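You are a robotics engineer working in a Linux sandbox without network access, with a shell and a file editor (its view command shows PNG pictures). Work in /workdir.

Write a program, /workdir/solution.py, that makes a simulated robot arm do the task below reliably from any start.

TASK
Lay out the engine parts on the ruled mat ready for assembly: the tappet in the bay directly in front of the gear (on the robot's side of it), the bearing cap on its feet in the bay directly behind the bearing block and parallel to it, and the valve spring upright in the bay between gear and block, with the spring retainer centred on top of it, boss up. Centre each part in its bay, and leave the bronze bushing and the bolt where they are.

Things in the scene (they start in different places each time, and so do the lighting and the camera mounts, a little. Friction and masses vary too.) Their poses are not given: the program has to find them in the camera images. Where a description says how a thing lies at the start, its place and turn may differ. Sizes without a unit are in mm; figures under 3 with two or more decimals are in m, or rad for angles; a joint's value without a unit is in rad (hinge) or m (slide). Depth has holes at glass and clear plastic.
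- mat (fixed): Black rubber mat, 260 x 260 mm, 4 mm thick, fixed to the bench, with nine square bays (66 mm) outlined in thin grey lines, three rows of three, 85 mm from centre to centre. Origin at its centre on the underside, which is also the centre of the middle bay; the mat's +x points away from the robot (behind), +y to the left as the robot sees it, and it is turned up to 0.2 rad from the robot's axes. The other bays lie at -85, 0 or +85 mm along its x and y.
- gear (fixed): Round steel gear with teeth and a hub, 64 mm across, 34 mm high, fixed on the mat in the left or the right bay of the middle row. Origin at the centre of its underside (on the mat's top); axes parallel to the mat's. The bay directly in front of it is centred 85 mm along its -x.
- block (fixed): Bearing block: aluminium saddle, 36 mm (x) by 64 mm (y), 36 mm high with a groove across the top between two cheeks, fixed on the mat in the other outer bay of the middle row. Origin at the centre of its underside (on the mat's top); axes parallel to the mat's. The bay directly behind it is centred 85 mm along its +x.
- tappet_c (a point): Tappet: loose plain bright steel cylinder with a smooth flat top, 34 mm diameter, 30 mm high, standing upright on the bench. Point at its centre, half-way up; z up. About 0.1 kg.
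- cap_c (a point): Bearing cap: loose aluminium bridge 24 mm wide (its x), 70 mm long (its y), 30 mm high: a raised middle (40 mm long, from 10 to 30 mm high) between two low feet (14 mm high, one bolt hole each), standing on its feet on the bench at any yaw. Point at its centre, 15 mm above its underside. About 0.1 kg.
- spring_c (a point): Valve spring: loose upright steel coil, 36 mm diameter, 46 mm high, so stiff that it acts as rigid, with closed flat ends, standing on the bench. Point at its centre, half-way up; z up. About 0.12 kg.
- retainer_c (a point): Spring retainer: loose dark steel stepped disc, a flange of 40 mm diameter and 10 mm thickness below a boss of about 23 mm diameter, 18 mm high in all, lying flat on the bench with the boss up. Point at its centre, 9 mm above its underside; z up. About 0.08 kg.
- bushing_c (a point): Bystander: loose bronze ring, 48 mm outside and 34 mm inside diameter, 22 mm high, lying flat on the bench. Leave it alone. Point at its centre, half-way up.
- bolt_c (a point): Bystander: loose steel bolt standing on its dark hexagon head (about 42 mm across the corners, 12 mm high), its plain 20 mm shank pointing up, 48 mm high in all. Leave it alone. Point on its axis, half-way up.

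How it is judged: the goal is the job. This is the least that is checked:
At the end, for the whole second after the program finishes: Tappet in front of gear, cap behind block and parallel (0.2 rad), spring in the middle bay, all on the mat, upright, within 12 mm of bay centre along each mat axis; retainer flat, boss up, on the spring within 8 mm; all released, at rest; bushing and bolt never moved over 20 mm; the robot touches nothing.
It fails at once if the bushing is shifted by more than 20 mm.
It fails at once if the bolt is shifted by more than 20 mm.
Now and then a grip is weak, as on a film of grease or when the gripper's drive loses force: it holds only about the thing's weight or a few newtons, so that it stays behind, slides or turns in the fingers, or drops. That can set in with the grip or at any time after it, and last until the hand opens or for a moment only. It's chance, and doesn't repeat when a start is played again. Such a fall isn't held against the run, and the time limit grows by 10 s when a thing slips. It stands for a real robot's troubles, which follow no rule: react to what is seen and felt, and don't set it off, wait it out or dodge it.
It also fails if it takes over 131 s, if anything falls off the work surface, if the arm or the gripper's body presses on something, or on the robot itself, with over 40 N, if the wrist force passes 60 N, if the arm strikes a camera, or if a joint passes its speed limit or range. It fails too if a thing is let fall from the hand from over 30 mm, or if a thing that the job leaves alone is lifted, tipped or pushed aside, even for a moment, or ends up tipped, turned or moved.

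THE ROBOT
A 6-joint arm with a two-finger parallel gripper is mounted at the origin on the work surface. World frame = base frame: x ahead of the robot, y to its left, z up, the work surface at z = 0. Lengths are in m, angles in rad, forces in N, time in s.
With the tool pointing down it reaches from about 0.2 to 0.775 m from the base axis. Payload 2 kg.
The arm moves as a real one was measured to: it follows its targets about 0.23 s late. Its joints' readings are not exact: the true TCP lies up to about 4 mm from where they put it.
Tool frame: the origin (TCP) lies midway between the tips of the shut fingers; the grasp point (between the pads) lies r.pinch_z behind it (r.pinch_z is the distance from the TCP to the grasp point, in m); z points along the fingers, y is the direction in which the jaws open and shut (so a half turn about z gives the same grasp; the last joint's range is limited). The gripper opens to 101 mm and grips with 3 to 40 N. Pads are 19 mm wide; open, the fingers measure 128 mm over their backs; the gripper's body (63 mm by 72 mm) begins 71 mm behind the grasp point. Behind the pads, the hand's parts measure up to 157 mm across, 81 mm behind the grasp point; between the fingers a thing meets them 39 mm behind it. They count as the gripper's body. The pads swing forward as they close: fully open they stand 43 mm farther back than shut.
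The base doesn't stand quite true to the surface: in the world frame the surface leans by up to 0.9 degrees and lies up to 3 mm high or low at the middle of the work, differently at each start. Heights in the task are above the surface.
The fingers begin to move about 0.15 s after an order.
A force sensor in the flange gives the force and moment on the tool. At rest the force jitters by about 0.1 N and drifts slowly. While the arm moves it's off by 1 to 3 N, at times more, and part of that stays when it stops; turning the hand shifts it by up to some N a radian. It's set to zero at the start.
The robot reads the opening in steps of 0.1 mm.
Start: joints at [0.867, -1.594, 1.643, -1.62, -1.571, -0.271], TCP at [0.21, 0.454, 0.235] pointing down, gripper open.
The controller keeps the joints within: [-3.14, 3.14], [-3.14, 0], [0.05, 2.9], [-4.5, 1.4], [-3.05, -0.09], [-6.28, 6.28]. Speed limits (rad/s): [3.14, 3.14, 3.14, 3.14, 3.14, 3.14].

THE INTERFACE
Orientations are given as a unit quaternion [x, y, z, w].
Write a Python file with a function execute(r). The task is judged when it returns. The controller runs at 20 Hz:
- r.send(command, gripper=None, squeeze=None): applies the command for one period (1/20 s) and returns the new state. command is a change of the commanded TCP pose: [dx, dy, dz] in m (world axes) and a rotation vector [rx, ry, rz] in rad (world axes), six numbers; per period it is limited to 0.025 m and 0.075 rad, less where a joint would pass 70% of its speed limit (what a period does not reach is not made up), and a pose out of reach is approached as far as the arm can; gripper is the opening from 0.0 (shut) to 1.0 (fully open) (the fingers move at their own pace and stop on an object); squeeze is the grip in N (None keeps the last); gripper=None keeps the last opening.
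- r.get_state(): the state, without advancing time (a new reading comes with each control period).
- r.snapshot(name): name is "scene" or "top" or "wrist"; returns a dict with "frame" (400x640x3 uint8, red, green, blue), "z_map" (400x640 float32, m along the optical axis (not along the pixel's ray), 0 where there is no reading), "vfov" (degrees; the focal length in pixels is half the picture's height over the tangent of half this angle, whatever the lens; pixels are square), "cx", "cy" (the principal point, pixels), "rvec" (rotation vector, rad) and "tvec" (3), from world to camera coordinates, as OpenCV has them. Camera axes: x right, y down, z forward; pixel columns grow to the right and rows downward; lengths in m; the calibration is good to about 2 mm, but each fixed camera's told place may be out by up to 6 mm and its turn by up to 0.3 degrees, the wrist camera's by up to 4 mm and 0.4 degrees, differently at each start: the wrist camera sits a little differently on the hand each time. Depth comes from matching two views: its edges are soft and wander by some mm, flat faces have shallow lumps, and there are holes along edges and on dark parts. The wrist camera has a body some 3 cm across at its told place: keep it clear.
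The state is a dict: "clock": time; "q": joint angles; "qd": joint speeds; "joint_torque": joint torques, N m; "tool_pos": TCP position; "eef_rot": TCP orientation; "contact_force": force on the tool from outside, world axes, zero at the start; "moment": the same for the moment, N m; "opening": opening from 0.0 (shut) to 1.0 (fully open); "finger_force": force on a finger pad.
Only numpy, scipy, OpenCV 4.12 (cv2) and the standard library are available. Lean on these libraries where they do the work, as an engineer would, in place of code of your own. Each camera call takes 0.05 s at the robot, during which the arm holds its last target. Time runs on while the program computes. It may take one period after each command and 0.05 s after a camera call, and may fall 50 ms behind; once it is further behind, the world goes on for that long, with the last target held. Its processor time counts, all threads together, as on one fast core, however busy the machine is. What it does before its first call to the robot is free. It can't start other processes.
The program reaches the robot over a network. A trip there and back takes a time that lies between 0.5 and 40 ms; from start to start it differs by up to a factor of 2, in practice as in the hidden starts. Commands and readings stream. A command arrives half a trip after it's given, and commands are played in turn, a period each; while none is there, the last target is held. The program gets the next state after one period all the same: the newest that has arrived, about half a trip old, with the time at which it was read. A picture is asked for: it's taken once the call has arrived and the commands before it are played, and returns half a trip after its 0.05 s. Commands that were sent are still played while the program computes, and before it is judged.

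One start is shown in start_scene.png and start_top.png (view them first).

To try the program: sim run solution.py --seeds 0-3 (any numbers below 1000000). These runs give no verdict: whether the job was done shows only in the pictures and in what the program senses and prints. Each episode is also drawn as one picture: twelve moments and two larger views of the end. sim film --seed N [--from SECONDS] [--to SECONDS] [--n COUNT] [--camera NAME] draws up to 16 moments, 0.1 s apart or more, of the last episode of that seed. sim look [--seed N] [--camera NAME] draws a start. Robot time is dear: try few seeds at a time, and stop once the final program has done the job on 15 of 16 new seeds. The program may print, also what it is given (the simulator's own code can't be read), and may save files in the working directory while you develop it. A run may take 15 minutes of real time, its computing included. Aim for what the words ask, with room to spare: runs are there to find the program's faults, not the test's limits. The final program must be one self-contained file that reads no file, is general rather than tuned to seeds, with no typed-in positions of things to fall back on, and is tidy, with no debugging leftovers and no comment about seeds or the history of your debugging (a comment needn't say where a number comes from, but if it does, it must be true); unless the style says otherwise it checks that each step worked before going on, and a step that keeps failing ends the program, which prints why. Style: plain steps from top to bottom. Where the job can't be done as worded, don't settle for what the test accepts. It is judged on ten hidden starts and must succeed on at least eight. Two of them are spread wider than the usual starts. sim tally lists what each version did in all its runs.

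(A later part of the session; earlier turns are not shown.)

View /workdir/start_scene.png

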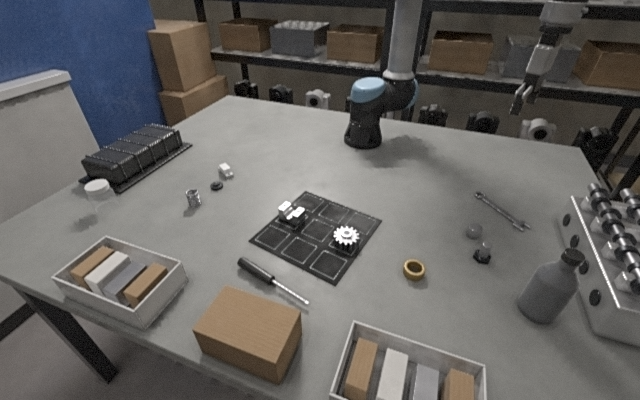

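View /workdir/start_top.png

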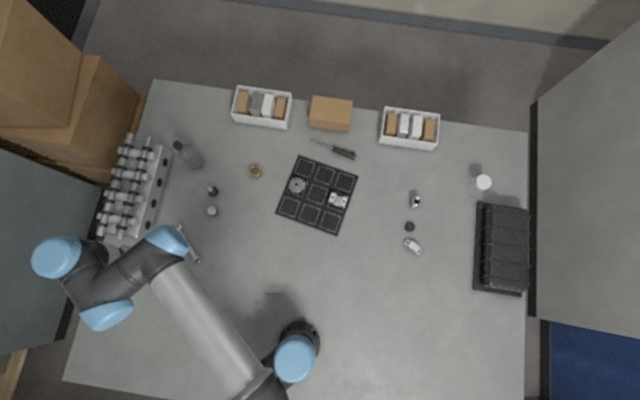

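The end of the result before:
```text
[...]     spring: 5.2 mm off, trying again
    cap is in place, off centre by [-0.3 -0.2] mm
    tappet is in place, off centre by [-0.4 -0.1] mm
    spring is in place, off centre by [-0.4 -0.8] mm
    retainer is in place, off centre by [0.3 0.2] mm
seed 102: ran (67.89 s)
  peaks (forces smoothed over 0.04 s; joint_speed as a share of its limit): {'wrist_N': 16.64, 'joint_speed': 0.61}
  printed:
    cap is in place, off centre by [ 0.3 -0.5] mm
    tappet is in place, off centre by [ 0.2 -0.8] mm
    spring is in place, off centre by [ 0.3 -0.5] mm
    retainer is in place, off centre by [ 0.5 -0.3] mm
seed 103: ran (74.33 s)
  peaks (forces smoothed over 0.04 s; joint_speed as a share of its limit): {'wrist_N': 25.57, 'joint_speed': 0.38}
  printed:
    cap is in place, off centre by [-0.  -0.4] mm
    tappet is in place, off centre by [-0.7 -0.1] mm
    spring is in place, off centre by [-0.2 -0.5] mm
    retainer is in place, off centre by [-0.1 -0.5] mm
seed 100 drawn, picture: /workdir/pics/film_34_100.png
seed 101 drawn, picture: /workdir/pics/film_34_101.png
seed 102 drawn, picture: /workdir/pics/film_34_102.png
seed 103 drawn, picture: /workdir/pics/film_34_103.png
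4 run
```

```bash
cd /workdir; sim run solution.py --seeds 104-109 | grep -v drawn; sim film --seed 101 --from 44 --to 53 --n 16 --camera wrist
```

```text
seed 104: ran (71.57 s)
  peaks (forces smoothed over 0.04 s; joint_speed as a share of its limit): {'wrist_N': 14.59, 'joint_speed': 0.62}
  printed:
    cap is in place, off centre by [ 0.7 -0.6] mm
    tappet is in place, off centre by [ 0.4 -0.5] mm
    spring is in place, off centre by [ 0.4 -0.6] mm
    retainer is in place, off centre by [ 0.5 -0.5] mm
seed 105: ran (74.45 s)
  peaks (forces smoothed over 0.04 s; joint_speed as a share of its limit): {'wrist_N': 14.65, 'joint_speed': 0.36}
  printed:
    cap is in place, off centre by [0.7 0. ] mm
    tappet is in place, off centre by [0.4 0.3] mm
    spring is in place, off centre by [0.8 0.3] mm
    retainer is in place, off centre by [ 0.3 -0.1] mm
seed 106: ran (76.87 s)
  peaks (forces smoothed over 0.04 s; joint_speed as a share of its limit): {'wrist_N': 15.0, 'joint_speed': 0.61}
  printed:
    tappet: slid 17.3 mm and turned -0.01 rad in the hand
    tappet: 363.9 mm off, trying again
    cap is in place, off centre by [0.5 0.2] mm
    tappet is in place, off centre by [0.1 0.3] mm
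    spring is in place, off centre by [ 0.6 -1. ] mm
    retainer is in place, off centre by [ 0.5 -0. ] mm
seed 107: ran (73.69 s)
  peaks (forces smoothed over 0.04 s; joint_speed as a share of its limit): {'wrist_N': 17.16, 'joint_speed': 0.35}
  printed:
    cap is in place, off centre by [1.  0.9] mm
    tappet is in place, off centre by [ 0.6 -0.1] mm
    spring is in place, off centre by [ 0.5 -0.6] mm
    retainer is in place, off centre by [0.8 0.4] mm
seed 108: ran (73.83 s)
  peaks (forces smoothed over 0.04 s; joint_speed as a share of its limit): {'wrist_N': 13.56, 'joint_speed': 0.57}
  printed:
    cap is in place, off centre by [0.5 0.1] mm
    tappet is in place, off centre by [ 0.3 -0.3] mm
    spring is in place, off centre by [0.  0.4] mm
    retainer is in place, off centre by [ 0.2 -0.2] mm
seed 109: ran (70.86 s)
  peaks (forces smoothed over 0.04 s; joint_speed as a share of its limit): {'wrist_N': 11.74, 'joint_speed': 0.32}
  printed:
    cap is in place, off centre by [ 0.2 -0.3] mm
    tappet is in place, off centre by [ 0.1 -0.3] mm
    spring is in place, off centre by [-0.7 -0.4] mm
    retainer is in place, off centre by [ 0.3 -0.1] mm
6 run
picture: /workdir/pics/part_1_101.png
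```

View /workdir/pics/part_1_101.png

```bash
cd /workdir; sim run solution.py --seeds 110-115 | grep -v drawn; sim tally; python3 -c "
import cv2,numpy as np,glob
im=[cv2.resize(cv2.imread(glob.glob(f'pics/film_*_{s}.png')[0])[675:],(600,225),interpolation=cv2.INTER_AREA) for s in range(100,116)]
im+= [im[0]*0]*2
cv2.imwrite('m.png',np.vstack([np.hstack(im[i:i+3]) for i in range(0,18,3)]))"
```

View /workdir/m.png

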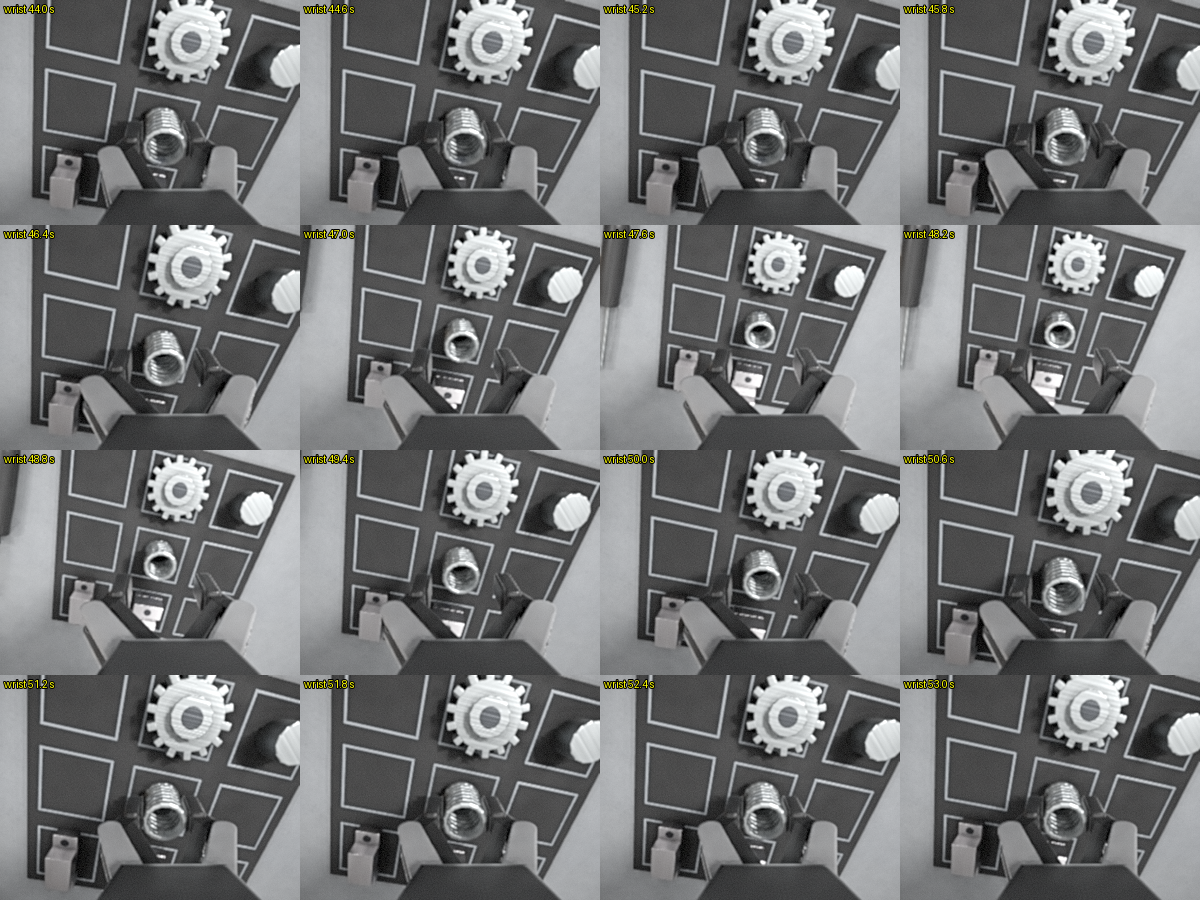

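```text
seed 110: ran (81.88 s)
  peaks (forces smoothed over 0.04 s; joint_speed as a share of its limit): {'wrist_N': 17.78, 'joint_speed': 0.33}
  printed:
    cap: slid 4.3 mm and turned -0.00 rad in the hand
    cap: 334.3 mm off, trying again
    cap is in place, off centre by [ 0.4 -0.6] mm
    tappet is in place, off centre by [-0.3 -0.1] mm
    spring is in place, off centre by [-0.7 -0.9] mm
    retainer is in place, off centre by [ 0.3 -0.2] mm
seed 111: ran (70.58 s)
  peaks (forces smoothed over 0.04 s; joint_speed as a share of its limit): {'wrist_N': 22.28, 'joint_speed': 0.35}
  printed:
    cap is in place, off centre by [ 1.1 -0.5] mm
    tappet is in place, off centre by [ 0.5 -0.1] mm
    spring is in place, off centre by [ 0.1 -0. ] mm
    retainer is in place, off centre by [ 0.8 -0.3] mm
seed 112: ran (81.14 s)
  peaks (forces smoothed over 0.04 s; joint_speed as a share of its limit): {'wrist_N': 14.74, 'joint_speed': 0.58}
  printed:
    spring: 6.4 mm off, trying again
    cap is in place, off centre by [ 0.5 -0.1] mm
    tappet is in place, off centre by [0.  0.1] mm
    spring is in place, off centre by [1.4 4.5] mm
    retainer is in place, off centre by [ 0.4 -0.5] mm
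seed 113: ran (73.77 s)
  peaks (forces smoothed over 0.04 s; joint_speed as a share of its limit): {'wrist_N': 19.77, 'joint_speed': 0.34}
  printed:
    cap is in place, off centre by [-0.3 -1.1] mm
    tappet is in place, off centre by [-0.5 -1.2] mm
    spring is in place, off centre by [-0.8 -0.6] mm
    retainer is in place, off centre by [ 0.2 -0.8] mm
seed 114: ran (79.38 s, 0.07 s of it while the program computed)
  peaks (forces smoothed over 0.04 s; joint_speed as a share of its limit): {'wrist_N': 18.65, 'joint_speed': 0.38}
  printed:
    spring: slid 5.7 mm and turned 0.00 rad in the hand
    spring: 421.7 mm off, trying again
    cap is in place, off centre by [ 0.4 -0.1] mm
    tappet is in place, off centre by [0.  0.1] mm
    spring is in place, off centre by [ 0.1 -0.2] mm
    retainer is in place, off centre by [0.4 0. ] mm
seed 115: ran (71.11 s)
  peaks (forces smoothed over 0.04 s; joint_speed as a share of its limit): {'wrist_N': 13.44, 'joint_speed': 0.39}
  printed:
    cap is in place, off centre by [1.  0.7] mm
    tappet is in place, off centre by [0.9 0.1] mm
    spring is in place, off centre by [0.6 0.3] mm
    retainer is in place, off centre by [ 0.9 -0.2] mm
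6 run
version 1, probe.py: 1 runs, on seeds 0; peak wrist force 0 N, highest fall 0 mm, largest shift of a thing to be left alone 0 mm
version 2, probe.py: 8 runs, on seeds 1-8; peak wrist force 0 N, highest fall 0 mm, largest shift of a thing to be left alone 0 mm
version 3, probe2.py: 1 runs, on seeds 0; peak wrist force 61 N, highest fall 0 mm, largest shift of a thing to be left alone 0 mm
version 4, probe2.py: 1 runs, on seeds 0; peak wrist force 9 N, highest fall 0 mm, largest shift of a thing to be left alone 0 mm
version 5, dev.py: 8 runs, on seeds 0-7; peak wrist force 23 N, highest fall 0 mm, largest shift of a thing to be left alone 0 mm
version 6, inj.py: 3 runs, on seeds 8-10; peak wrist force 23 N, highest fall 7 mm, largest shift of a thing to be left alone 0 mm
version 7, inj.py: 3 runs, on seeds 11-13; peak wrist force 17 N, highest fall 4 mm, largest shift of a thing to be left alone 0 mm
version 8, inj.py: 3 runs, on seeds 14-16; peak wrist force 18 N, highest fall 21 mm, largest shift of a thing to be left alone 0 mm
version 9, inj.py: 2 runs, on seeds 14-15; peak wrist force 18 N, highest fall 36 mm, largest shift of a thing to be left alone 0 mm
version 10, solution.py as it stands: 16 runs, on seeds 100-115; peak wrist force 26 N, highest fall 0 mm, largest shift of a thing to be left alone 0 mm
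```

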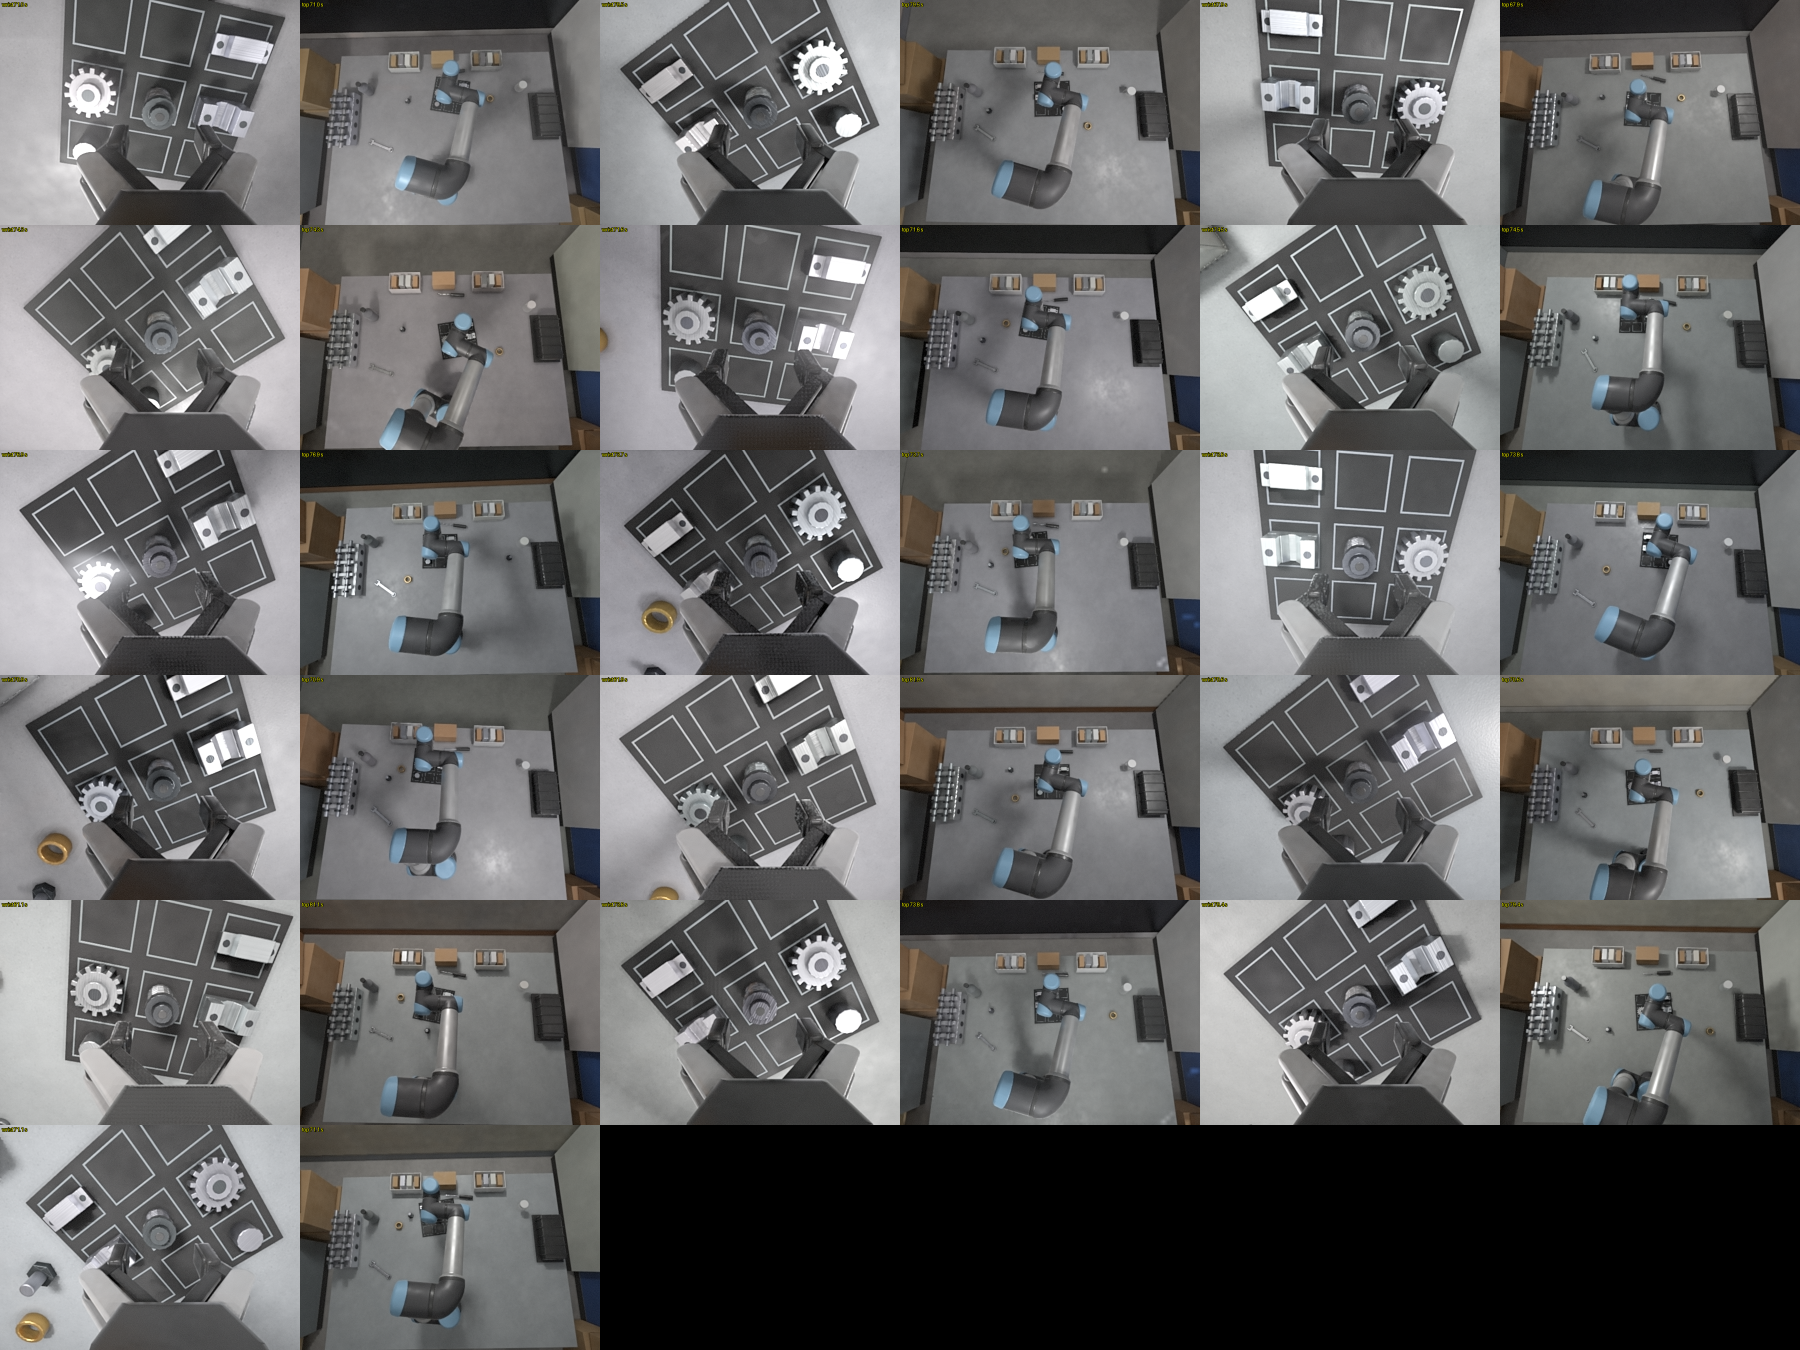

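```bash
cd /workdir; cp solution.py v10.py; cat > rec2.txt <<'E'

_execute, _pih = execute, part_in_hand
saved = []
def part_in_hand(arm, name):
    h = _pih(arm, name)
    if name == 'spring':
        print(mm(h[:2]), round(h.pitch, 3), round(arm.state['clock'], 1))
        saved.append((arm.r.last, arm.camera_axes, arm.camera_place))
    return h
class W:
    def __init__(s, r): s.r = r; s.get_state = r.get_state; s.send = r.send
    def snapshot(s, n):
        s.last = s.r.snapshot(n); return s.last
def lay_out(arm, bench, name, f=lay_out):
    if name == 'spring': f(arm, bench, name); raise Failure('probe done')
def execute(r):
    import pickle
    _execute(W(r)); pickle.dump(saved[:25], open('d/spring.pkl', 'wb'))
E
cat solution.py rec2.txt > dev.py; sim run dev.py --seeds 112
python3 - <<'E'
import pickle,numpy as np,cv2,solution as S
ims=[]
for shot,A,p in pickle.load(open('d/spring.pkl','rb'))[:8]:
    P=S.camera_points([shot]).reshape(-1,3)@A+p;P=P[(abs(P[:,1])<.02)&(abs(P[:,0])<.04)&(P[:,2]>-.06)&(P[:,2]<0)]*1000
    im=np.zeros((400,800,3),'u1');q=P[abs(P[:,1])<5]
    im[np.clip(q[:,2]*6+370,0,399).astype(int),(q[:,0]*4.9+200).astype(int)]=255
    q=P[P[:,2]<-28];im[(q[:,1]*5+200).astype(int),(q[:,0]*4.9+600).astype(int)]=cv2.applyColorMap(np.clip((q[:,2]+42)*18,0,255).astype('u1')[:,None],cv2.COLORMAP_JET)[:,0]
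    ims.append(cv2.dilate(im,np.ones((2,2))))
cv2.imwrite('m.png',np.vstack([np.hstack(ims[i:i+2]) for i in (0,2,4)]))
E
```

View /workdir/m.png

```text
seed 112: ran (19.49 s)
  peaks (forces smoothed over 0.04 s; joint_speed as a share of its limit): {'wrist_N': 13.41, 'joint_speed': 0.34}
  printed:
    [-0.7 10.7] -0.018 8.3
    [-0.2 10.7] -0.013 9.3
    [-0.7 10.7] -0.015 9.8
    [-0.4 10.8] -0.017 10.2
    [ 0.  10.7] -0.013 10.7
    [-0.5 10.7] -0.015 11.1
    [-0.2 10.7] -0.012 11.6
    [-0.2 10.8] -0.016 12.0
    [-0.3 10.7] -0.009 13.1
    stopped: probe done
seed 112 drawn, picture: /workdir/pics/film_47_112.png
1 run
```

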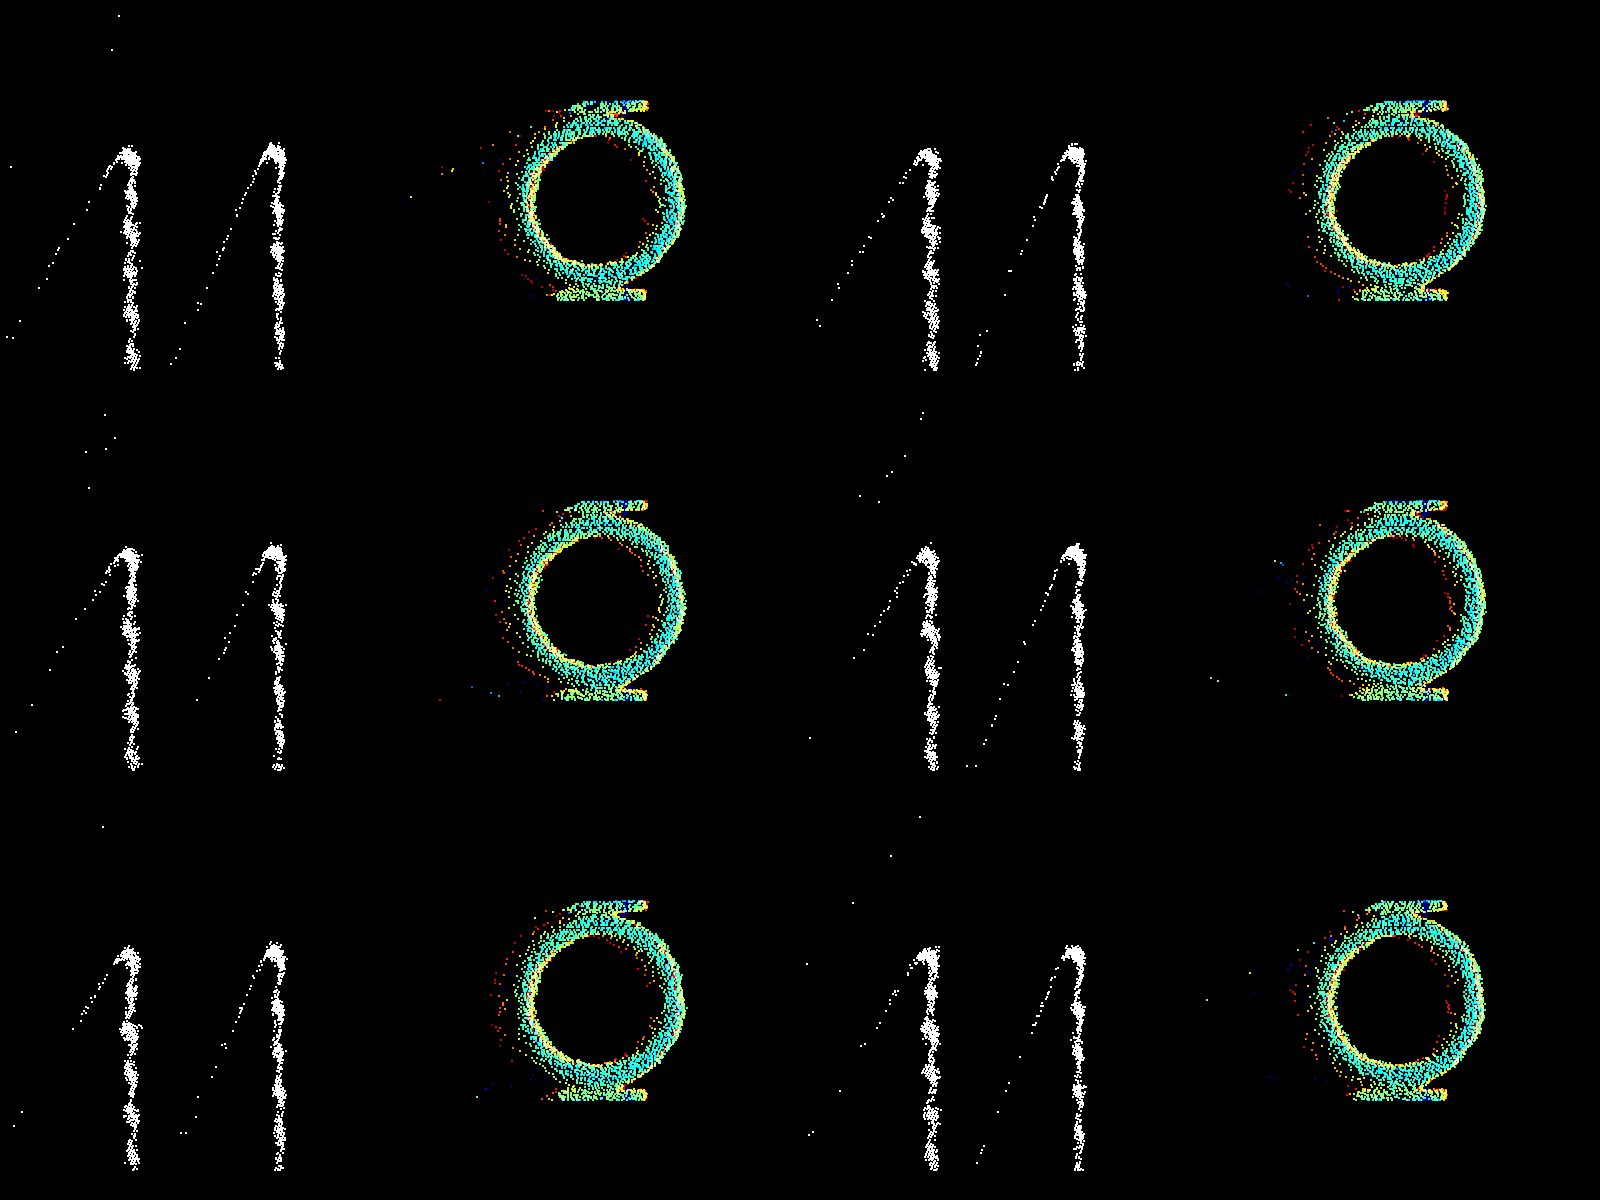

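```bash
cd /workdir; python3 - <<'E'
import pickle,numpy as np,solution as S
for shot,A,p in pickle.load(open('d/spring.pkl','rb')):
    P=S.camera_points([shot])[80:340,280:410].reshape(-1,3)@A+p;x,y,z=P.T;t=-S.tip_setback(.036)
    P=P[(abs(y)<.005)&(abs(x)<.035)&(z<t+.002)&(z>t-.045)];P=P[P[:,2]<np.percentile(P[:,2],3)+.004]
    k=np.r_[P[:,0],[-.03]*3]
    print(len(P),'strays',S.mm(P[P[:,0]<-.021,0]),'offset',S.mm(np.percentile(P[:,0],[1,99]).mean()),'with 3 more',S.mm(np.percentile(k,[1,99]).mean()))
E
cmp solution.py v10.py && echo unchanged; grep -n print solution.py; rm -rf d __pycache__ a.py b.py v.py off*.py probe*.py dev.py inj*.* rec*.txt o.txt m*.png v10.py; ls
```

```text
508 strays [] offset -0.7 with 3 more -0.9
497 strays [] offset -0.2 with 3 more -0.3
499 strays [-22.7] offset -0.7 with 3 more -0.9
496 strays [-24.7 -23.2 -28.6] offset -0.4 with 3 more -3.0
484 strays [] offset 0.0 with 3 more -0.1
483 strays [-30.2] offset -0.5 with 3 more -0.8
486 strays [] offset -0.2 with 3 more -0.8
487 strays [-28.] offset -0.2 with 3 more -0.5
506 strays [-26.5 -30.5] offset -0.3 with 3 more -0.9
unchanged
507:        print(f"{name}: not where it was expected, mapping the bench again")
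604:        print(f"{name}: no longer in the hand")
632:            print(f"{name}: {mm(np.linalg.norm(face.xy - destination(bench, name)[0]))} mm off, trying again")
635:            print(f"{name}: the grip missed")
637:            print(f"{name}: {trouble}")
646:            print("retainer: fell close to the spring, checking the spring")
656:        print(f"{name} is in place, off centre by {mm(miss)} mm")
680:        print(f"stopped: {failure}")
pics
solution.py
start_scene.png
start_top.png
```

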